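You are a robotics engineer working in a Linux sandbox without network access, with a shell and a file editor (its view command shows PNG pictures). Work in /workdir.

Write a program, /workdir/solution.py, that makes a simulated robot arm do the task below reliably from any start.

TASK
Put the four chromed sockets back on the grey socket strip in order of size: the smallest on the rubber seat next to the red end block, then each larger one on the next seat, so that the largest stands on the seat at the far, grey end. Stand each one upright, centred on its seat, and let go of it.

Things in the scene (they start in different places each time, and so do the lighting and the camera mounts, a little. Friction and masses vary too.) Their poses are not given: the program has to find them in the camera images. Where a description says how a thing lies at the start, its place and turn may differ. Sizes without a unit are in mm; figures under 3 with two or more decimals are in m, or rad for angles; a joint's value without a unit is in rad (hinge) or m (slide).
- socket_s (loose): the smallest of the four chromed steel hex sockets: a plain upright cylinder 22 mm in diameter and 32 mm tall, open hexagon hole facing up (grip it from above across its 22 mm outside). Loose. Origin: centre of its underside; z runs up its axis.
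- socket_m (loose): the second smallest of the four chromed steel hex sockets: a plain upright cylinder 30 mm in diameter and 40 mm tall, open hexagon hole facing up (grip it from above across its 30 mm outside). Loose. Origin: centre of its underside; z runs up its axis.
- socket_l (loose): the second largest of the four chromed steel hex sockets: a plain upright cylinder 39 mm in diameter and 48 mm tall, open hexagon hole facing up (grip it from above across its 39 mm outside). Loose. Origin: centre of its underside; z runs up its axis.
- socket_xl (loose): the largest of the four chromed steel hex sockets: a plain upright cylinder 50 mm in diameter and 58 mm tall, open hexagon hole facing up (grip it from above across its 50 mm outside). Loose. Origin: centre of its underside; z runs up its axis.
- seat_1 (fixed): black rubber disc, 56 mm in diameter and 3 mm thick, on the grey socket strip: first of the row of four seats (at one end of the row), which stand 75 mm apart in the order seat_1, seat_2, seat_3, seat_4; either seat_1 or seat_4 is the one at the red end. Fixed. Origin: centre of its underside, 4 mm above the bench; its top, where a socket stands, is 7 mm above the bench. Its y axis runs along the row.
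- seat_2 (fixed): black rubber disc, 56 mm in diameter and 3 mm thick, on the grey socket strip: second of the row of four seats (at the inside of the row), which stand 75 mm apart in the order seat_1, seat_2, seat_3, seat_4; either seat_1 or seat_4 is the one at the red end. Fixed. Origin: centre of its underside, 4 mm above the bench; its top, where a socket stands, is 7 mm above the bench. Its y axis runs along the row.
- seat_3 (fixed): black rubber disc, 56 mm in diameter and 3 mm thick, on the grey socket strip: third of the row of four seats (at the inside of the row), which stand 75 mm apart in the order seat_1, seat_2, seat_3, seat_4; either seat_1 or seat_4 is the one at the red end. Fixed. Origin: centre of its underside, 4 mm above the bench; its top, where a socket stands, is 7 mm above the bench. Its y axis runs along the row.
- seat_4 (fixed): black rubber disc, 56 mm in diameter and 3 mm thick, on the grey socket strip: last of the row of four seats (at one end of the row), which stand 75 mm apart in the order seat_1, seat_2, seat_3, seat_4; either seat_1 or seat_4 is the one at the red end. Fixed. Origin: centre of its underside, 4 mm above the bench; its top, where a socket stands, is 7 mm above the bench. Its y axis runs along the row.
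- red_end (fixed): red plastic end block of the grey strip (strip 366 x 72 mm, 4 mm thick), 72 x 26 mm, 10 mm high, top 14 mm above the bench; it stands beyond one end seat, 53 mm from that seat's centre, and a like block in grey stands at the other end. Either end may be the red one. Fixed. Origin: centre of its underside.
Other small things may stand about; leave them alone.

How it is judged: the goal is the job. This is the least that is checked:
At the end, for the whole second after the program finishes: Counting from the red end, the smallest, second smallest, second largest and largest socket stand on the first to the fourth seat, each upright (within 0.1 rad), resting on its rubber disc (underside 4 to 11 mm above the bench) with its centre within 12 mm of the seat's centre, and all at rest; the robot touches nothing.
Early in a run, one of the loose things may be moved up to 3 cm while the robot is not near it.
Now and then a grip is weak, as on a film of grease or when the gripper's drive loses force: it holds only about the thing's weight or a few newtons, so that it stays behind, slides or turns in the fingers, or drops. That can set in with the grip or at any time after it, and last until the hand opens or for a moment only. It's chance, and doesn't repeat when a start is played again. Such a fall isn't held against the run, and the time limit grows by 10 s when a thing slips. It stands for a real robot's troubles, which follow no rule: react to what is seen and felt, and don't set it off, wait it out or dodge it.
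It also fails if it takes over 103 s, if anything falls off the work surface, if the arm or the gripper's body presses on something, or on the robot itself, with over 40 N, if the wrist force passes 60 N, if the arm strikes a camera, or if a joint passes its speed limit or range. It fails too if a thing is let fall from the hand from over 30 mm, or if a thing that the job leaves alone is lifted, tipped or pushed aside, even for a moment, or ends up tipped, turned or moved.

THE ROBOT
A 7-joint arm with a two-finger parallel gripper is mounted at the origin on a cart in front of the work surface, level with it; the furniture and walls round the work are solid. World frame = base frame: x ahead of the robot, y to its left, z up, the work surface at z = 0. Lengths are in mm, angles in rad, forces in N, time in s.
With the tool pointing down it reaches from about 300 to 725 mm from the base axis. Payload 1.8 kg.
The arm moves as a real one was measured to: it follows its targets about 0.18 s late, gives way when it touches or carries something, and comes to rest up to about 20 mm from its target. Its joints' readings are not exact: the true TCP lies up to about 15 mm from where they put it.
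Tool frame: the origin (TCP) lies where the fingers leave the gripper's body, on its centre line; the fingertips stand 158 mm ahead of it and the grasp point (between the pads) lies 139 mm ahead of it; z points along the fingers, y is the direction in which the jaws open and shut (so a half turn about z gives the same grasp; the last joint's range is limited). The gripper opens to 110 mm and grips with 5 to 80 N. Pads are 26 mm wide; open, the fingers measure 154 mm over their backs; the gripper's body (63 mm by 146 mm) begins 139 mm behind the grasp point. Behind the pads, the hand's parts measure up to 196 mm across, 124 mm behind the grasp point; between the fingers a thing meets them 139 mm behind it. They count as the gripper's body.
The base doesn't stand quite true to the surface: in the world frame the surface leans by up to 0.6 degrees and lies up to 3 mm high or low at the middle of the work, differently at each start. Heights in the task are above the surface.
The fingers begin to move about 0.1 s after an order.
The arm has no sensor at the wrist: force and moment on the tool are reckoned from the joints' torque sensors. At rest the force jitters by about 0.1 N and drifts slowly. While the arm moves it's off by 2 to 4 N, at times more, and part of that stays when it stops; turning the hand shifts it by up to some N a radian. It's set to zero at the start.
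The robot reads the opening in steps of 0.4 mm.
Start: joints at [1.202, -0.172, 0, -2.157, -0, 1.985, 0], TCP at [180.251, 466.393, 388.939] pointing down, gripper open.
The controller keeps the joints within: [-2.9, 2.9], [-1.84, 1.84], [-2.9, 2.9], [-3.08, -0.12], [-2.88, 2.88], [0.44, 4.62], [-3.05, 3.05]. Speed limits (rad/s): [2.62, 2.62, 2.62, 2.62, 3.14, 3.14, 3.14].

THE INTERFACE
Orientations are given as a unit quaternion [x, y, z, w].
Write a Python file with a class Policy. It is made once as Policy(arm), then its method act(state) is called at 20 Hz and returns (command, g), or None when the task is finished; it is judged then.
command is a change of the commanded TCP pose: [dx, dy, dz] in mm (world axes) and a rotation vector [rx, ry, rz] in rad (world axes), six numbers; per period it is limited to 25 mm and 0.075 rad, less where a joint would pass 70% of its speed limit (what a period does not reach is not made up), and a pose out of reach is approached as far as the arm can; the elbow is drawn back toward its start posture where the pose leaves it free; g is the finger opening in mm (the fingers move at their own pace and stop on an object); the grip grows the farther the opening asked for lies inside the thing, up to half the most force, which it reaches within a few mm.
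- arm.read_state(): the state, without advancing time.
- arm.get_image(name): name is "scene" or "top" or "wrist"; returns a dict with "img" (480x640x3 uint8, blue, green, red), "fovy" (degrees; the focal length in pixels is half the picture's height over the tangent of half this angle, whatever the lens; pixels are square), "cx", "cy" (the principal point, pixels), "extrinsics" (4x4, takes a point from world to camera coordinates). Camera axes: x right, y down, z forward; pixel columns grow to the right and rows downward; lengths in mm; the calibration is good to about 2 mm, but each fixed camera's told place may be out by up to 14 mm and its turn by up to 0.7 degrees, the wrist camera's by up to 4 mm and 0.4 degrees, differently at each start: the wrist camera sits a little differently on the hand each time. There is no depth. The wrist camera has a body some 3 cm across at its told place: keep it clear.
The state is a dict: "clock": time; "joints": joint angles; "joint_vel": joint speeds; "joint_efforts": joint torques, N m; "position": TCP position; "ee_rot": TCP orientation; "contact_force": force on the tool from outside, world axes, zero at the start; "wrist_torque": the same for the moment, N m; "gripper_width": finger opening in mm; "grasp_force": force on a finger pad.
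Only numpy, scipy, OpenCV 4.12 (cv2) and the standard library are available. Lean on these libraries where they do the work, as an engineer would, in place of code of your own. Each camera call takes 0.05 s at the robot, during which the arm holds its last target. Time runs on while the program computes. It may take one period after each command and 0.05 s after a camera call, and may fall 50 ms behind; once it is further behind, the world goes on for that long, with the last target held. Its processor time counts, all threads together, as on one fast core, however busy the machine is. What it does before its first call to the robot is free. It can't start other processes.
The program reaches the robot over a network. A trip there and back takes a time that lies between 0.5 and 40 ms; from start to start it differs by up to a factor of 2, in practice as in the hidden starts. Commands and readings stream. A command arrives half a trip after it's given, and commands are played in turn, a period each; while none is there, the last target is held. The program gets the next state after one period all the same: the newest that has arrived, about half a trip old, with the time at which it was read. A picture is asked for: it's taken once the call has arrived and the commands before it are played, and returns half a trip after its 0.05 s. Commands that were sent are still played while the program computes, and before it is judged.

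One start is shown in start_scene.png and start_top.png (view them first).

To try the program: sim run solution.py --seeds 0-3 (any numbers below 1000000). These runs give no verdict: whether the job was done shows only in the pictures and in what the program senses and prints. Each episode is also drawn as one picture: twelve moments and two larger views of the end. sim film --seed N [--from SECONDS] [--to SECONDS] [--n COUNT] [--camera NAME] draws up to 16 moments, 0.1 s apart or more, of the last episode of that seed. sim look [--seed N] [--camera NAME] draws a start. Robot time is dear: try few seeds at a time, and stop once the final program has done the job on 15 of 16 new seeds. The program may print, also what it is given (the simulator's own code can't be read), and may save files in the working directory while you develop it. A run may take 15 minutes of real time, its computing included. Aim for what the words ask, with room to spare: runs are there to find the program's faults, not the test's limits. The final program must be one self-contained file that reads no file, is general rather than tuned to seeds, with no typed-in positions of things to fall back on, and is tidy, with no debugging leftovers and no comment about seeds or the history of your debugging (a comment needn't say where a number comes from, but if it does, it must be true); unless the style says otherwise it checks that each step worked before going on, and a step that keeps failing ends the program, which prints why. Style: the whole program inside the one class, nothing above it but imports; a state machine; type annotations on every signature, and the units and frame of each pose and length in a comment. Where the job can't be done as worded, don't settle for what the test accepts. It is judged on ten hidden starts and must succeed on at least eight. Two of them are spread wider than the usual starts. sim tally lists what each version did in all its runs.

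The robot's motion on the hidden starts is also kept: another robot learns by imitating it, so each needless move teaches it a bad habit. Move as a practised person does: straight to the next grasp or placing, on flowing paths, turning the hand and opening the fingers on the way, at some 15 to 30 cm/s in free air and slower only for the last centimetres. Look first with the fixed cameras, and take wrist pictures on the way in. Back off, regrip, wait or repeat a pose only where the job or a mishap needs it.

View /workdir/start_scene.png

View /workdir/start_top.png

```bash
cd /workdir; ls -la; sim --help; sim run --help; sim look --help; sim film --help; nproc; python3 --version
```

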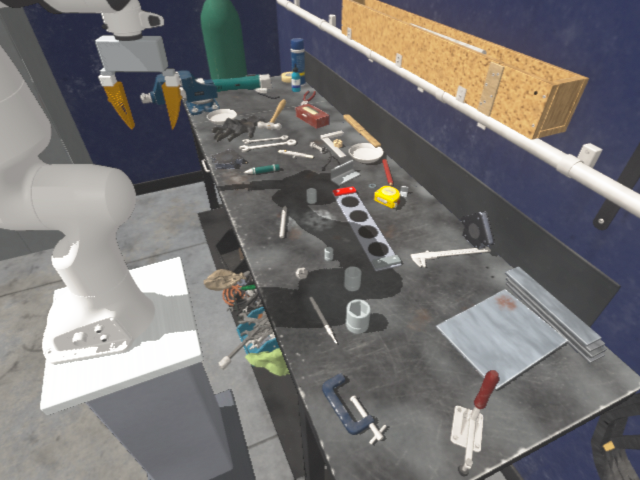

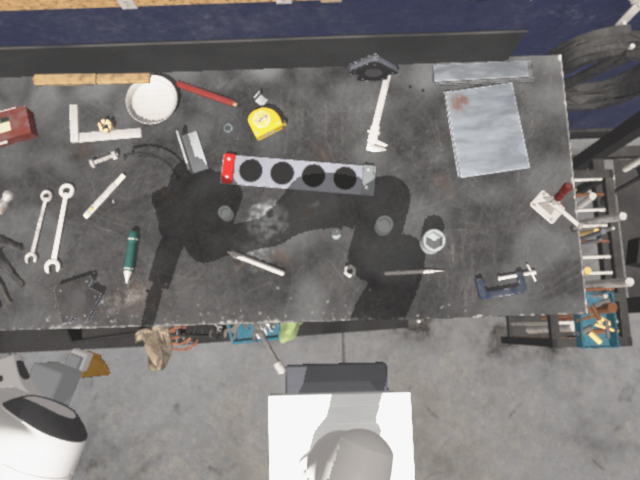

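```text
total 804
drwxr-xr-x  3 agent agent   4096 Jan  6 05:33 .
drwxr-xr-x 23 root  root    4096 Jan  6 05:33 ..
drwxr-xr-x  2 agent agent   4096 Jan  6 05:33 pics
-rw-r--r--  1 agent agent 410358 Jan  1  1970 start_scene.png
-rw-r--r--  1 agent agent 394842 Jan  1  1970 start_top.png
usage: sim [-h] {run,look,film,tally} ...

positional arguments:
  {run,look,film,tally}

options:
  -h, --help            show this help message and exit
usage: sim run [-h] [--seeds SEEDS] [--film] program

positional arguments:
  program

options:
  -h, --help     show this help message and exit
  --seeds SEEDS
  --film
usage: sim look [-h] [--seed SEED] [--camera CAMERA]

options:
  -h, --help       show this help message and exit
  --seed SEED
  --camera CAMERA
usage: sim film [-h] [--seed SEED] [--from START] [--to STOP] [--n N]
                [--camera CAMERA]

options:
  -h, --help       show this help message and exit
  --seed SEED
  --from START
  --to STOP
  --n N
  --camera CAMERA
4
Python 3.13.15
```

```bash
cd /workdir; for s in 1 2 3; do sim look --seed $s --camera top; done; sim look --seed 1 --camera wrist; sim look --seed 1; ls -la . pics; sim tally
```

```text
picture: /workdir/pics/look_1.png
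picture: /workdir/pics/look_2.png
picture: /workdir/pics/look_3.png
picture: /workdir/pics/look_4.png
picture: /workdir/pics/look_5.png
.:
total 804
drwxr-xr-x  3 agent agent   4096 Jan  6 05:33 .
drwxr-xr-x 23 root  root    4096 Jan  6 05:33 ..
drwxr-xr-x  2 agent agent   4096 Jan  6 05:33 pics
-rw-r--r--  1 agent agent 410358 Jan  1  1970 start_scene.png
-rw-r--r--  1 agent agent 394842 Jan  1  1970 start_top.png

pics:
total 2096
drwxr-xr-x 2 agent agent   4096 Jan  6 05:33 .
drwxr-xr-x 3 agent agent   4096 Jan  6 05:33 ..
-rw-r--r-- 1 agent agent 394060 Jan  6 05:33 look_1.png
-rw-r--r-- 1 agent agent 405515 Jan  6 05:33 look_2.png
-rw-r--r-- 1 agent agent 396586 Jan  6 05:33 look_3.png
-rw-r--r-- 1 agent agent 508256 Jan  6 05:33 look_4.png
-rw-r--r-- 1 agent agent 421019 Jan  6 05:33 look_5.png
no runs yet
```

View /workdir/pics/look_1.png

View /workdir/pics/look_2.png

View /workdir/pics/look_3.png

View /workdir/pics/look_4.png

View /workdir/pics/look_5.png

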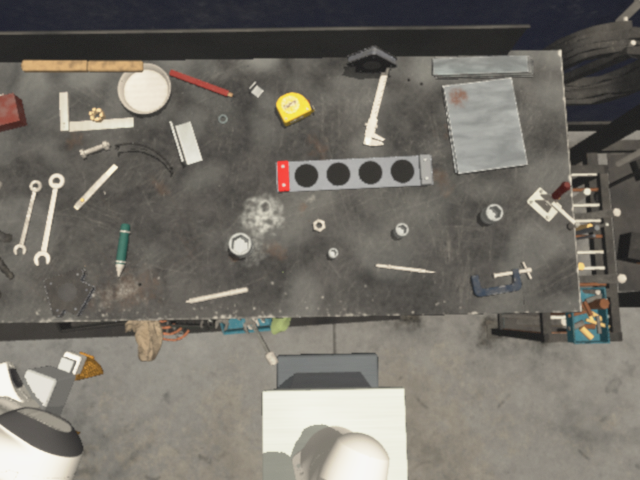

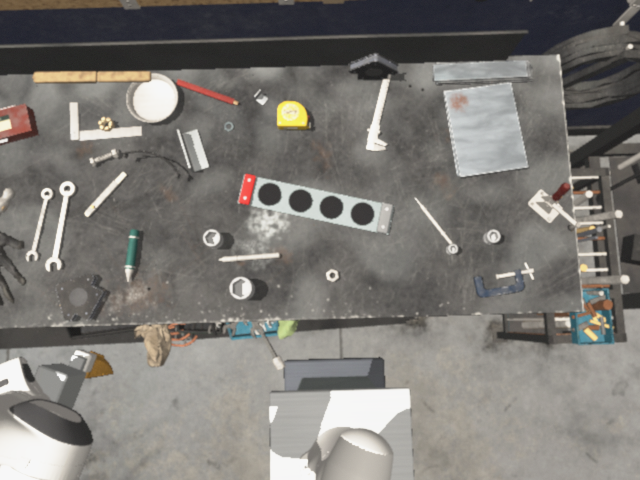

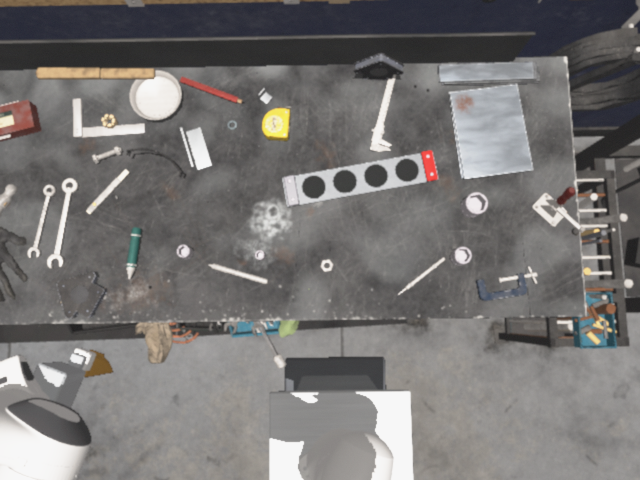

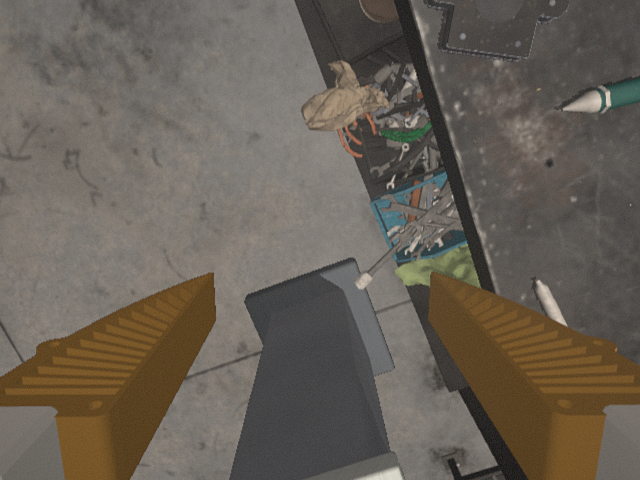

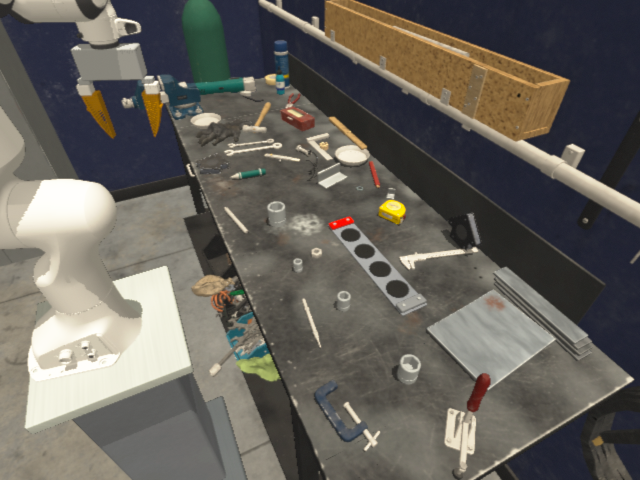

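```bash
cd /workdir; mkdir -p data dev; cat > dev/probe.py <<'E'
import numpy as np, pickle, time, os, glob
class Policy:
    def __init__(s, arm): s.arm=arm
    def act(s, st):
        d={'state':st}
        for n in ('top','scene','wrist'): d[n]=s.arm.get_image(n)
        k=len(glob.glob('/workdir/data/p_*.pkl'))
        pickle.dump(d,open(f'/workdir/data/p_{k:03d}.pkl','wb'))
        if k==0:
            np.set_printoptions(precision=3,suppress=True)
            print(st)
            for n in ('top','scene','wrist'): print(n,{a:b for a,b in d[n].items() if a!='img'})
        print(k, os.getcwd())
        return None
E
time sim run dev/probe.py --seeds 0-3; ls data pics
```

```text
seed 0: ran (1.56 s)
  peaks (forces smoothed over 0.04 s; joint_speed as a share of its limit): {'wrist_N': 0.04, 'joint_speed': 0.0}
  printed:
    2 /workdir
seed 1: ran (1.52 s)
  peaks (forces smoothed over 0.04 s; joint_speed as a share of its limit): {'wrist_N': 0.04, 'joint_speed': 0.0}
  printed:
    {'clock': 0.0, 'joints': array([ 1.202, -0.162,  0.   , -2.156,  0.   ,  1.985, -0.   ]), 'joint_vel': array([-0.002, -0.   ,  0.002,  0.001,  0.001,  0.001,  0.001]), 'joint_efforts': array([ -0.225, -28.572,  -0.421,  25.957,   0.753,   2.846,  -0.031]), 'position': array([180.496, 467.03 , 384.353]), 'ee_rot': array([ 0.825,  0.565, -0.004,  0.002]), 'contact_force': array([0., 0., 0.]), 'wrist_torque': array([ 0.007, -0.015,  0.004]), 'grasp_force': 0.0, 'gripper_width': 110.376}
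    top {'fovy': 44.82094458553345, 'cx': 320.9814932110234, 'cy': 231.0724444478544, 'extrinsics': array([[  -0.019,   -1.   ,   -0.   ,   46.69 ],
           [  -0.992,    0.019,   -0.122,  491.192],
           [   0.122,   -0.002,   -0.992, 1280.08 ],
           [   0.   ,    0.   ,    0.   ,    1.   ]])}
    scene {'fovy': 63.91231942051217, 'cx': 320.2165793291522, 'cy': 239.62305586983996, 'extrinsics': array([[   0.905,   -0.425,   -0.01 , -474.956],
           [  -0.288,   -0.597,   -0.749,  204.931],
           [   0.313,    0.681,   -0.662,  850.435],
           [   0.   ,    0.   ,    0.   ,    1.   ]])}
    wrist {'fovy': 55.95952035198879, 'cx': 314.6064229007992, 'cy': 245.96896548470292, 'extrinsics': array([[  0.933,  -0.359,  -0.001,   5.605],
           [ -0.348,  -0.906,   0.241, 452.617],
           [ -0.087,  -0.225,  -0.97 , 574.535],
           [  0.   ,   0.   ,   0.   ,   1.   ]])}
    0 /workdir
seed 2: ran (1.53 s)
  peaks (forces smoothed over 0.04 s; joint_speed as a share of its limit): {'wrist_N': 0.04, 'joint_speed': 0.0}
  printed:
    3 /workdir
seed 3: ran (1.53 s)
  peaks (forces smoothed over 0.04 s; joint_speed as a share of its limit): {'wrist_N': 0.06, 'joint_speed': 0.0}
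  printed:
    1 /workdir
4 run
data:
p_000.pkl
p_001.pkl
p_002.pkl
p_003.pkl

pics:
look_1.png
look_2.png
look_3.png
look_4.png
look_5.png

real	0m5.252s
user	0m0.020s
sys	0m0.008s
```

```bash
cd /workdir; cd data; mv p_002.pkl s_0.pkl; mv p_000.pkl s_1.pkl; mv p_003.pkl s_2.pkl; mv p_001.pkl s_3.pkl; cd ..
cat > dev/probe.py <<'E'
import numpy as np, pickle, uuid
class Policy:
    def __init__(s, arm): s.arm=arm
    def act(s, st):
        d={'state':st}
        for n in ('top','scene','wrist'): d[n]=s.arm.get_image(n)
        k=uuid.uuid4().hex[:8]
        pickle.dump(d,open(f'/workdir/data/p_{k}.pkl','wb'))
        print('FILE',k)
        return None
E
sim run dev/probe.py --seeds 4-15 > /tmp/o.txt; awk '/^seed/{s=$2; sub(":","",s)} /FILE/{print "mv data/p_"$2".pkl data/s_"s".pkl"}' /tmp/o.txt | sh; ls data
cat > dev/v1.py <<'E'
import pickle,numpy as np,cv2
from scipy.spatial.transform import Rotation as R
np.set_printoptions(precision=3,suppress=True)
for i in range(16):
    d=pickle.load(open(f'data/s_{i}.pkl','rb'));st=d['state']
    T=np.eye(4);T[:3,:3]=R.from_quat(st['ee_rot']).as_matrix();T[:3,3]=st['position']
    X=np.linalg.inv(T)@np.linalg.inv(d['wrist']['extrinsics'])
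    print(i,st['position'],X[:3,3],R.from_matrix(X[:3,:3]).as_euler('ZXY',degrees=True),[ (round(d[n]['fovy'],1),round(d[n]['cx']),round(d[n]['cy'])) for n in ('top','scene','wrist')],np.linalg.inv(d['top']['extrinsics'])[:3,3],np.linalg.inv(d['scene']['extrinsics'])[:3,3])
print(X,T)
def ortho(c,z,x0=250,x1=800,y0=-500,y1=500,s=1):
    f=240/np.tan(np.radians(c['fovy'])/2);E=c['extrinsics']
    ys,xs=np.meshgrid(np.arange(y1,y0,-s),np.arange(x1,x0,-s))
    P=np.stack([xs,ys,0*xs+z,0*xs+1],-1)@E.T
    return cv2.remap(c['img'],(f*P[...,0]/P[...,2]+c['cx']).astype('f4'),(f*P[...,1]/P[...,2]+c['cy']).astype('f4'),cv2.INTER_CUBIC)
for k in range(2):
    ims=[ortho(pickle.load(open(f'data/s_{i}.pkl','rb'))['top'],0,300,750) for i in range(8*k,8*k+8)]
    cv2.imwrite(f'dev/o{k}.png',np.vstack([np.hstack(ims[2*j:2*j+2]) for j in range(4)]))
E
python3 dev/v1.py
```

```text
s_0.pkl
s_1.pkl
s_10.pkl
s_11.pkl
s_12.pkl
s_13.pkl
s_14.pkl
s_15.pkl
s_2.pkl
s_3.pkl
s_4.pkl
s_5.pkl
s_6.pkl
s_7.pkl
s_8.pkl
s_9.pkl
0 [180.494 467.026 384.368] [ 76.595  -6.229 -64.684] [ 89.908 -13.46   -0.03 ] [(44.8, 321, 231), (63.9, 320, 240), (56.0, 315, 246)] [ 330.985   39.395 1342.746] [ 197.573 -683.663  713.358]
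1 [180.496 467.03  384.353] [ 76.594  -6.224 -64.685] [ 89.908 -13.46   -0.03 ] [(44.8, 321, 231), (63.9, 320, 240), (56.0, 315, 246)] [ 331.645   39.926 1330.591] [ 222.967 -658.571  712.312]
2 [180.493 467.028 384.37 ] [ 76.596  -6.213 -64.684] [ 89.908 -13.46   -0.03 ] [(44.8, 321, 231), (63.9, 320, 240), (56.0, 315, 246)] [ 311.516   18.367 1365.931] [ 188.965 -678.477  709.172]
3 [180.504 467.023 384.369] [ 76.594  -6.226 -64.684] [ 89.908 -13.46   -0.03 ] [(44.8, 321, 231), (63.9, 320, 240), (56.0, 315, 246)] [ 314.759   24.009 1355.823] [ 195.27  -662.114  712.548]
4 [180.496 467.031 384.355] [ 76.593  -6.224 -64.683] [ 89.908 -13.46   -0.03 ] [(44.8, 321, 231), (63.9, 320, 240), (56.0, 315, 246)] [ 332.241   38.578 1326.319] [ 212.374 -650.359  744.4  ]
5 [180.493 467.024 384.37 ] [ 76.599  -6.218 -64.687] [ 89.908 -13.46   -0.03 ] [(44.8, 321, 231), (63.9, 320, 240), (56.0, 315, 246)] [ 301.649   23.342 1353.761] [ 208.298 -653.058  705.868]
6 [180.498 467.029 384.359] [ 76.594  -6.227 -64.682] [ 89.908 -13.46   -0.03 ] [(44.8, 321, 231), (63.9, 320, 240), (56.0, 315, 246)] [ 315.358   15.88  1365.086] [ 222.343 -646.361  742.161]
7 [180.495 467.022 384.37 ] [ 76.592  -6.224 -64.687] [ 89.908 -13.459  -0.03 ] [(44.8, 321, 231), (63.9, 320, 240), (56.0, 315, 246)] [ 313.718   33.109 1328.448] [ 178.078 -672.125  700.651]
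8 [180.499 467.03  384.358] [ 76.594  -6.219 -64.681] [ 89.908 -13.46   -0.03 ] [(44.8, 321, 231), (63.9, 320, 240), (56.0, 315, 246)] [ 304.807   38.741 1354.799] [ 189.722 -654.827  730.857]
9 [180.494 467.034 384.356] [ 76.6    -6.215 -64.681] [ 89.908 -13.461  -0.03 ] [(44.8, 321, 231), (63.9, 320, 240), (56.0, 315, 246)] [ 313.188   39.5   1357.561] [ 193.883 -640.615  715.212]
10 [180.496 467.029 384.36 ] [ 76.595  -6.226 -64.687] [ 89.908 -13.46   -0.03 ] [(44.8, 321, 231), (63.9, 320, 240), (56.0, 315, 246)] [ 323.879   21.315 1363.997] [ 189.017 -653.975  712.537]
11 [180.498 467.027 384.354] [ 76.596  -6.215 -64.687] [ 89.908 -13.46   -0.03 ] [(44.8, 321, 231), (63.9, 320, 240), (56.0, 315, 246)] [ 292.784   37.694 1326.743] [ 180.466 -651.414  727.629]
12 [180.503 467.026 384.355] [ 76.595  -6.224 -64.686] [ 89.908 -13.46   -0.03 ] [(44.8, 321, 231), (63.9, 320, 240), (56.0, 315, 246)] [ 292.842   34.743 1359.151] [ 207.516 -654.499  724.858]
13 [180.494 467.029 384.362] [ 76.601  -6.215 -64.685] [ 89.908 -13.46   -0.03 ] [(44.8, 321, 231), (63.9, 320, 240), (56.0, 315, 246)] [ 332.841   20.084 1343.531] [ 202.21  -657.477  712.505]
14 [180.504 467.026 384.356] [ 76.597  -6.231 -64.686] [ 89.907 -13.46   -0.029] [(44.8, 321, 231), (63.9, 320, 240), (56.0, 315, 246)] [ 293.823   42.777 1330.131] [ 197.477 -655.022  709.492]
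15 [180.498 467.025 384.372] [ 76.589  -6.228 -64.681] [ 89.908 -13.46   -0.03 ] [(44.8, 321, 231), (63.9, 320, 240), (56.0, 315, 246)] [ 306.909    8.194 1329.36 ] [ 174.954 -670.575  694.459]
[[  0.001  -0.973  -0.233  76.589]
 [  1.      0.002  -0.     -6.228]
 [  0.001  -0.233   0.973 -64.681]
 [  0.      0.      0.      1.   ]] [[  0.36    0.933  -0.003 180.498]
 [  0.933  -0.36   -0.008 467.025]
 [ -0.009  -0.     -1.    384.372]
 [  0.      0.      0.      1.   ]]
```

View /workdir/dev/o0.png

View /workdir/dev/o1.png

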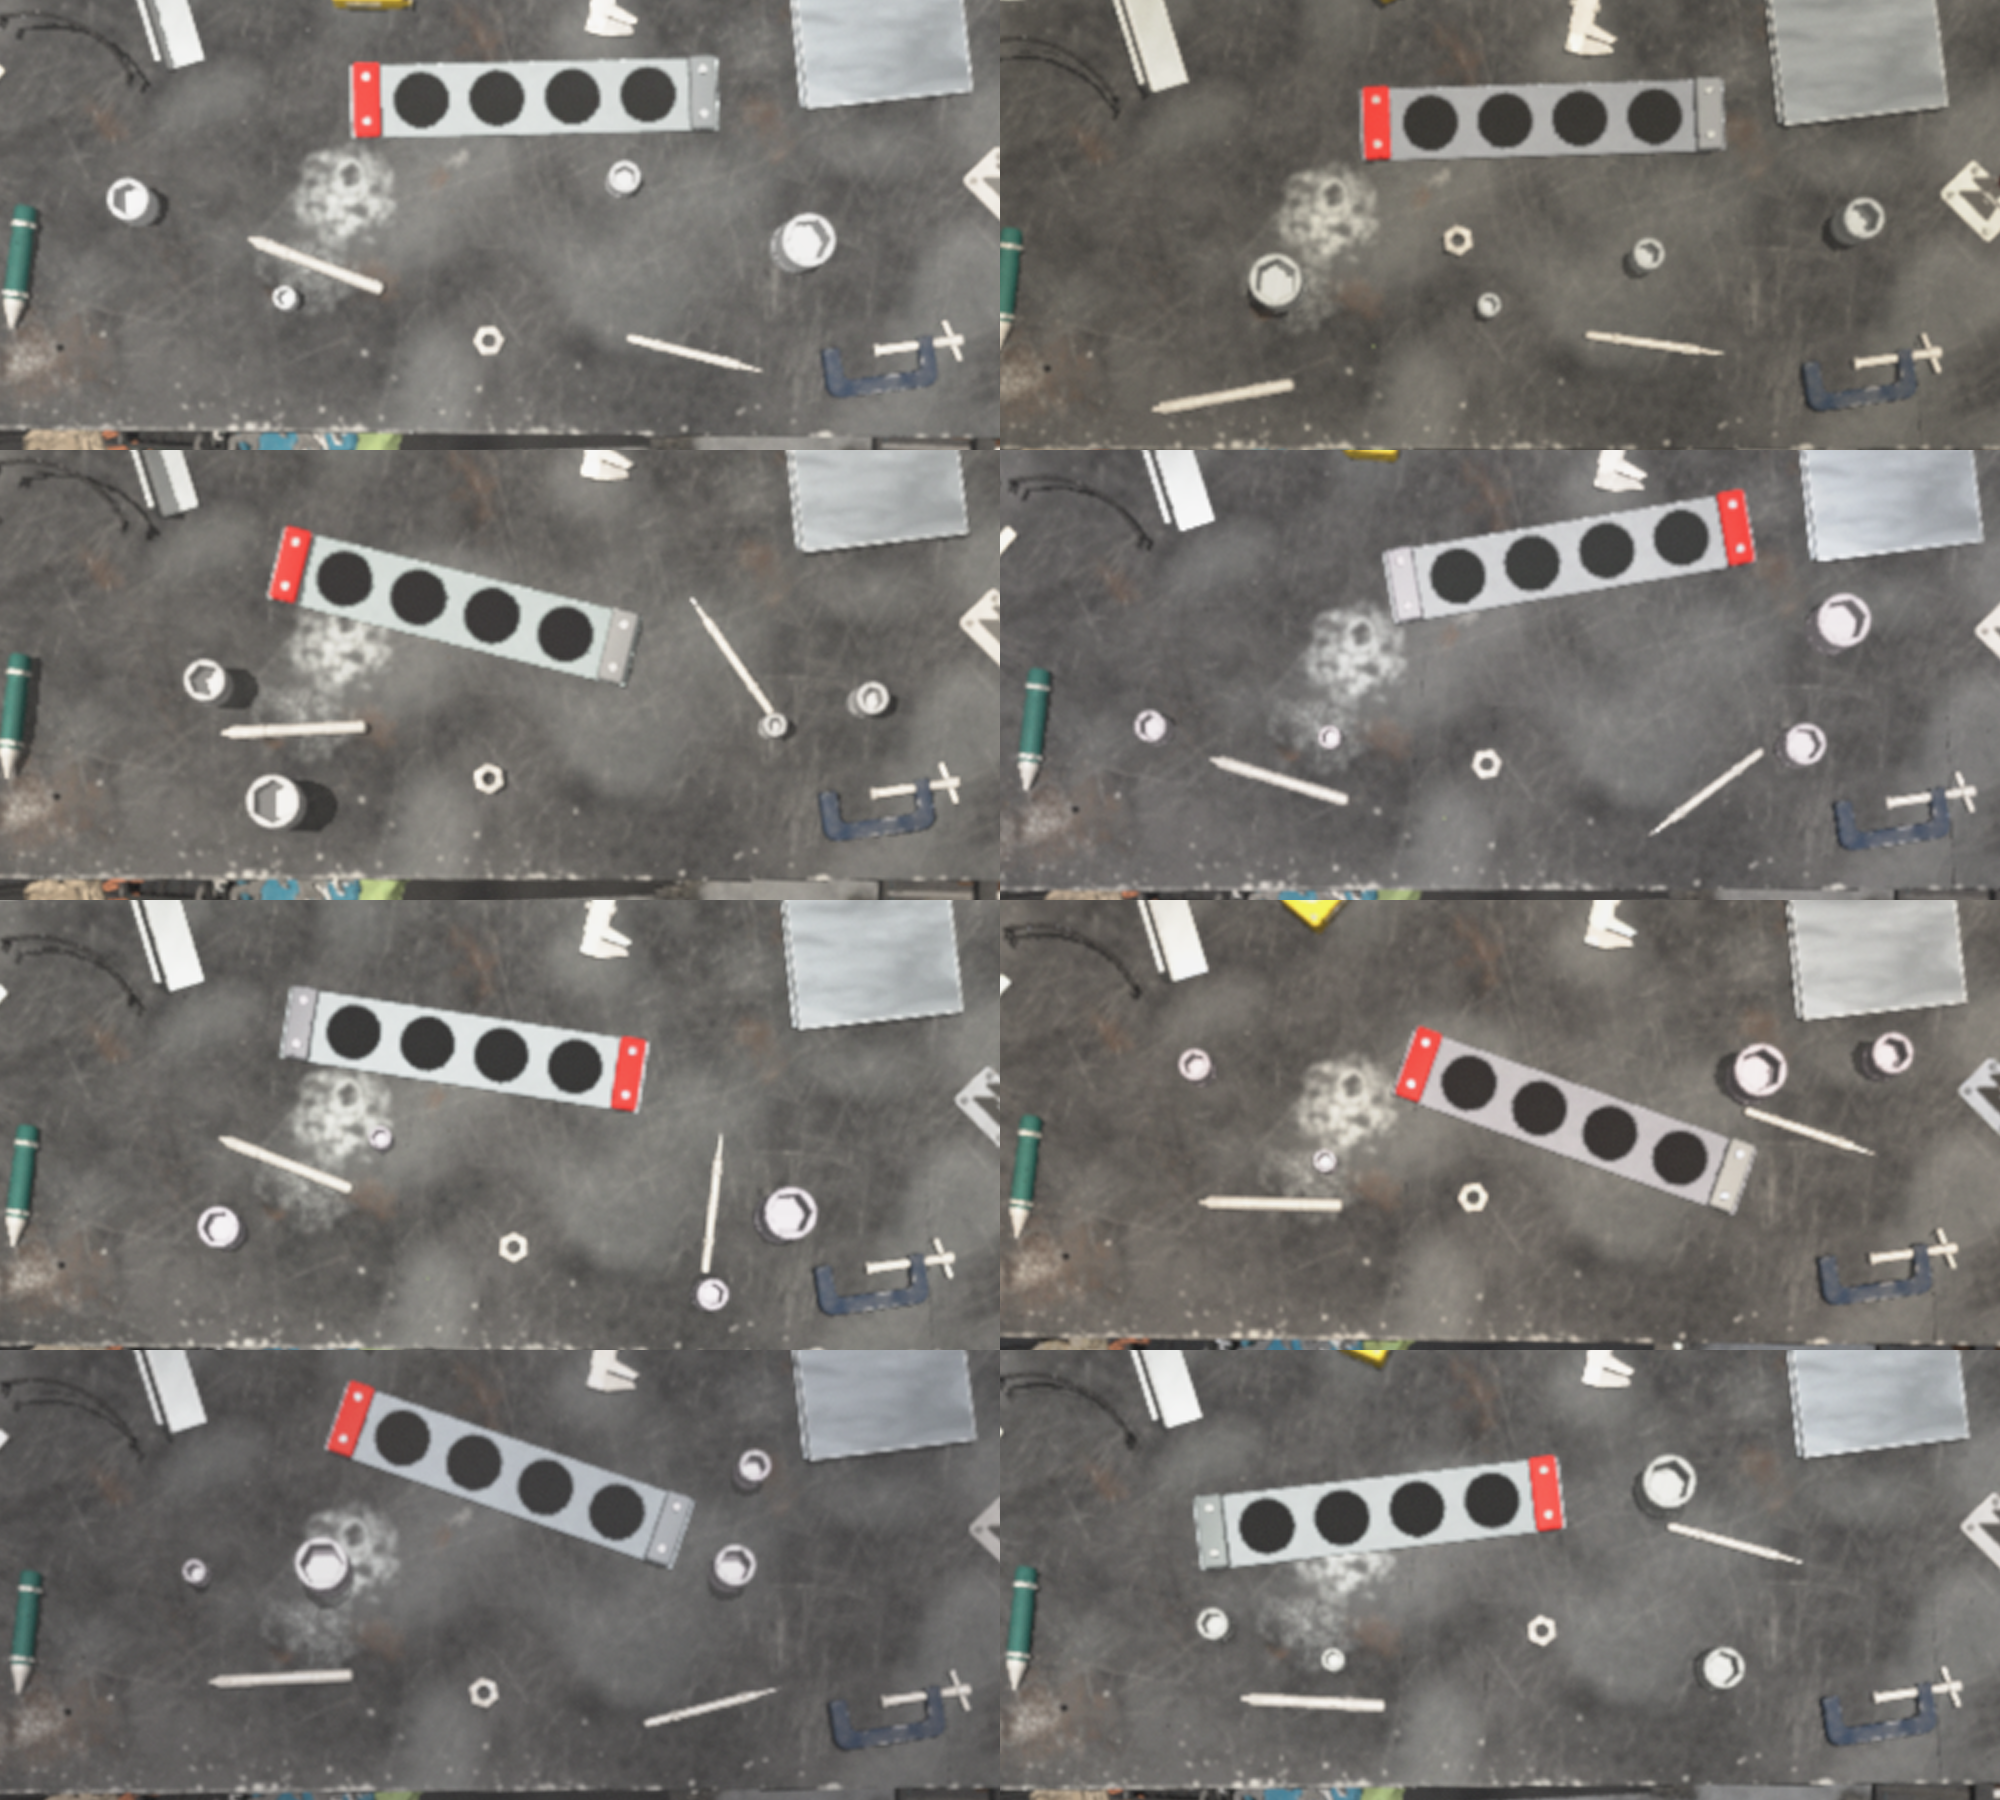

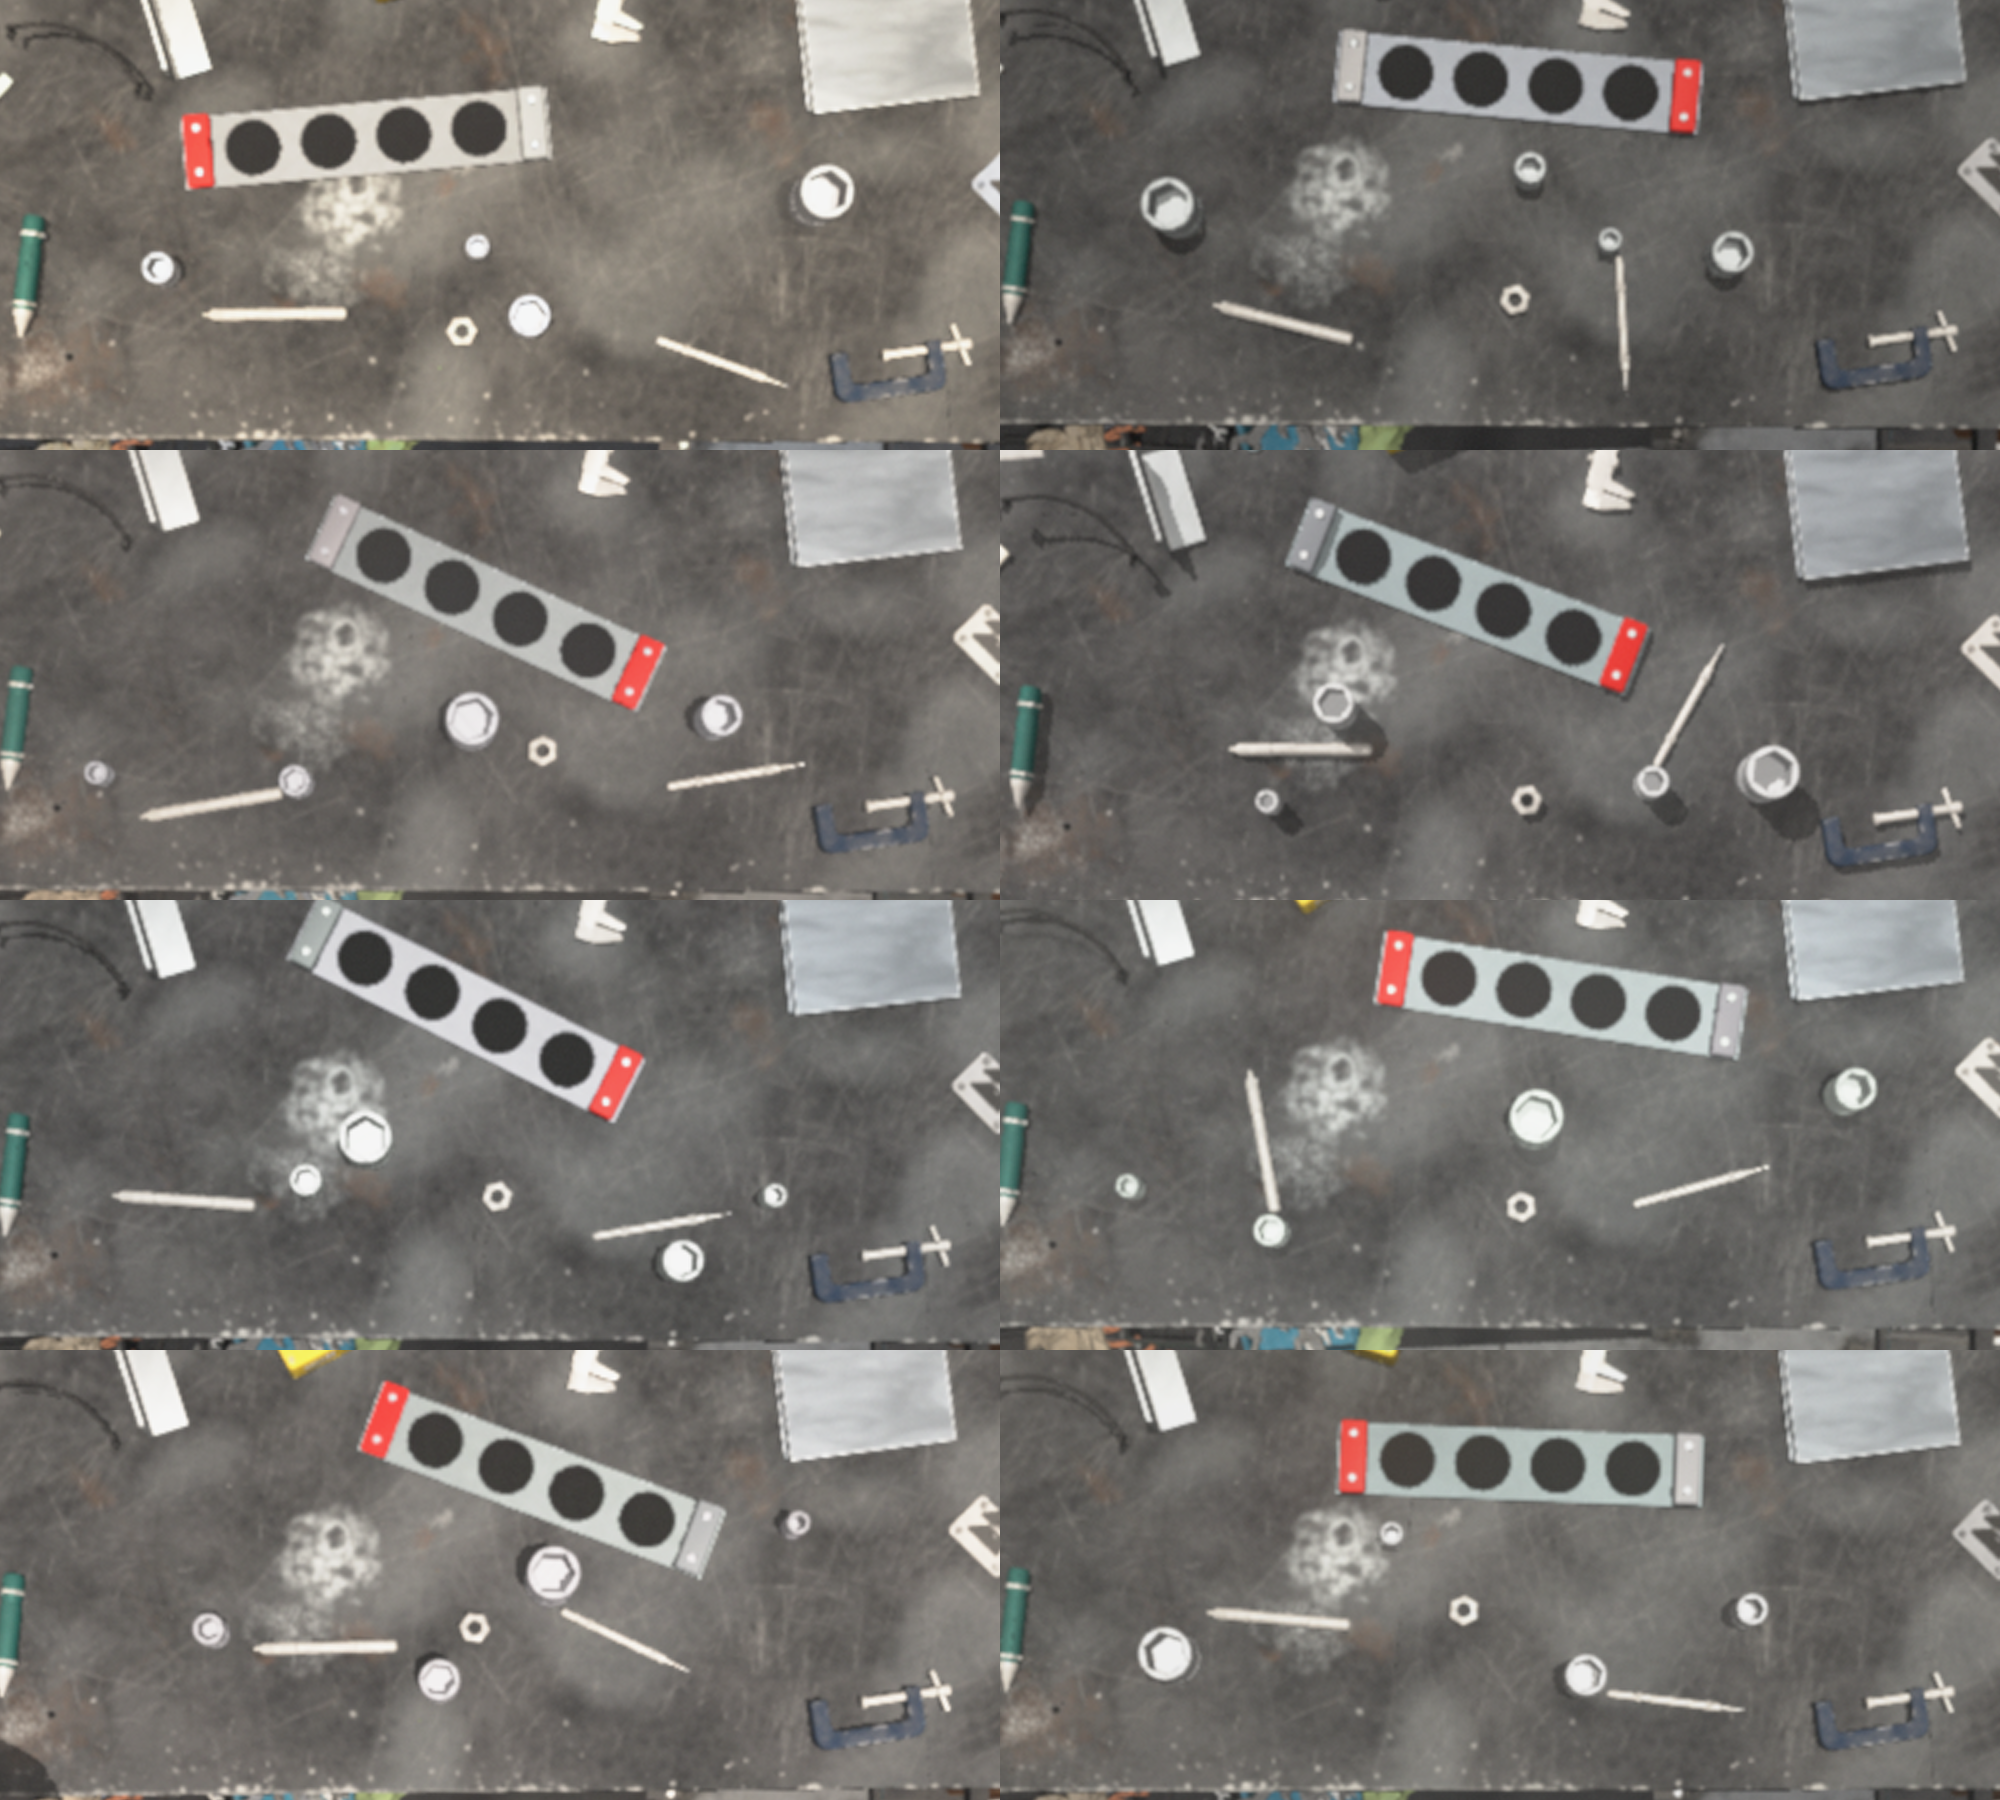

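```bash
cd /workdir; cat > dev/v2.py <<'E'
import pickle,numpy as np,cv2
ims=[]
def crop(t,s): return np.hstack([cv2.resize(t[140:320,150:530],None,fx=3,fy=3,interpolation=cv2.INTER_CUBIC),cv2.resize(s[170:400,210:470],(610,540),interpolation=cv2.INTER_CUBIC)])
ims.append(crop(cv2.imread('start_top.png'),cv2.imread('start_scene.png')))
for i in (4,11):
    d=pickle.load(open(f'data/s_{i}.pkl','rb'))
    ims.append(crop(d['top']['img'],d['scene']['img']))
cv2.imwrite('dev/a.png',np.vstack(ims))
E
python3 dev/v2.py
cat > dev/sysid.py <<'E'
import numpy as np, pickle
from scipy.spatial.transform import Rotation as R
class Policy:
    def __init__(s, arm):
        s.arm=arm; s.gen=s.run(); s.log=[]; s.pics=[]
        s.p=np.array([180.251, 466.393, 388.939]); s.yaw=1.202; s.g=110
    def move(s,p,yaw,T,hold,pic=0):
        p0=s.p.copy();y0=s.yaw;n=int(T*20)
        for i in range(1,n+1+int(hold*20)):
            u=min(i/n,1);u=u*u*(3-2*u)
            q=p0+(np.array(p)-p0)*u;y=y0+(yaw-y0)*u
            c=np.r_[q-s.p,0,0,y-s.yaw];s.p=q;s.yaw=y
            if pic and i%pic==0: s.pic()
            yield c,s.g
        s.pic()
    def pic(s):
        a=s.arm.read_state();im=s.arm.get_image('wrist');s.pics.append((a,im,s.arm.read_state()))
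    def run(s):
        yield from s.move([440,220,300],0.3,1.8,1.0)
        s.g=70
        yield from s.move([440,220,250],0.3,0.8,1.0)
        yield from s.move([450,220,250],0.3,0.4,0.6)
        yield from s.move([450,210,250],0.3,0.4,0.6)
        yield from s.move([450,210,260],0.3,0.4,0.6)
        s.g=50
        yield from s.move([450,0,260],0,1.2,0.8,5)
        s.g=30
        yield from s.move([620,0,260],0,1.2,0.8,5)
        s.g=0
        yield from s.move([620,0,260],-1.5,1.6,0.8)
        s.sc=s.arm.get_image('scene');s.tp=s.arm.get_image('top')
        s.g=70
        yield from s.move([500,-330,260],-0.6,1.8,0.8,6)
    def act(s, st):
        try: c=next(s.gen)
        except StopIteration:
            pickle.dump((s.log,s.pics,s.sc,s.tp),open('/workdir/data/sysid.pkl','wb'));return None
        s.log.append((st,s.p.copy(),s.yaw,s.g));return c
E
time sim run dev/sysid.py --seeds 1
```

View /workdir/dev/a.png

```text
seed 1: ran (20.63 s)
  peaks (forces smoothed over 0.04 s; joint_speed as a share of its limit): {'wrist_N': 1.72, 'joint_speed': 0.43}
seed 1 drawn, picture: /workdir/pics/film_17_1.png
1 run

real	0m25.912s
user	0m0.016s
sys	0m0.012s
```

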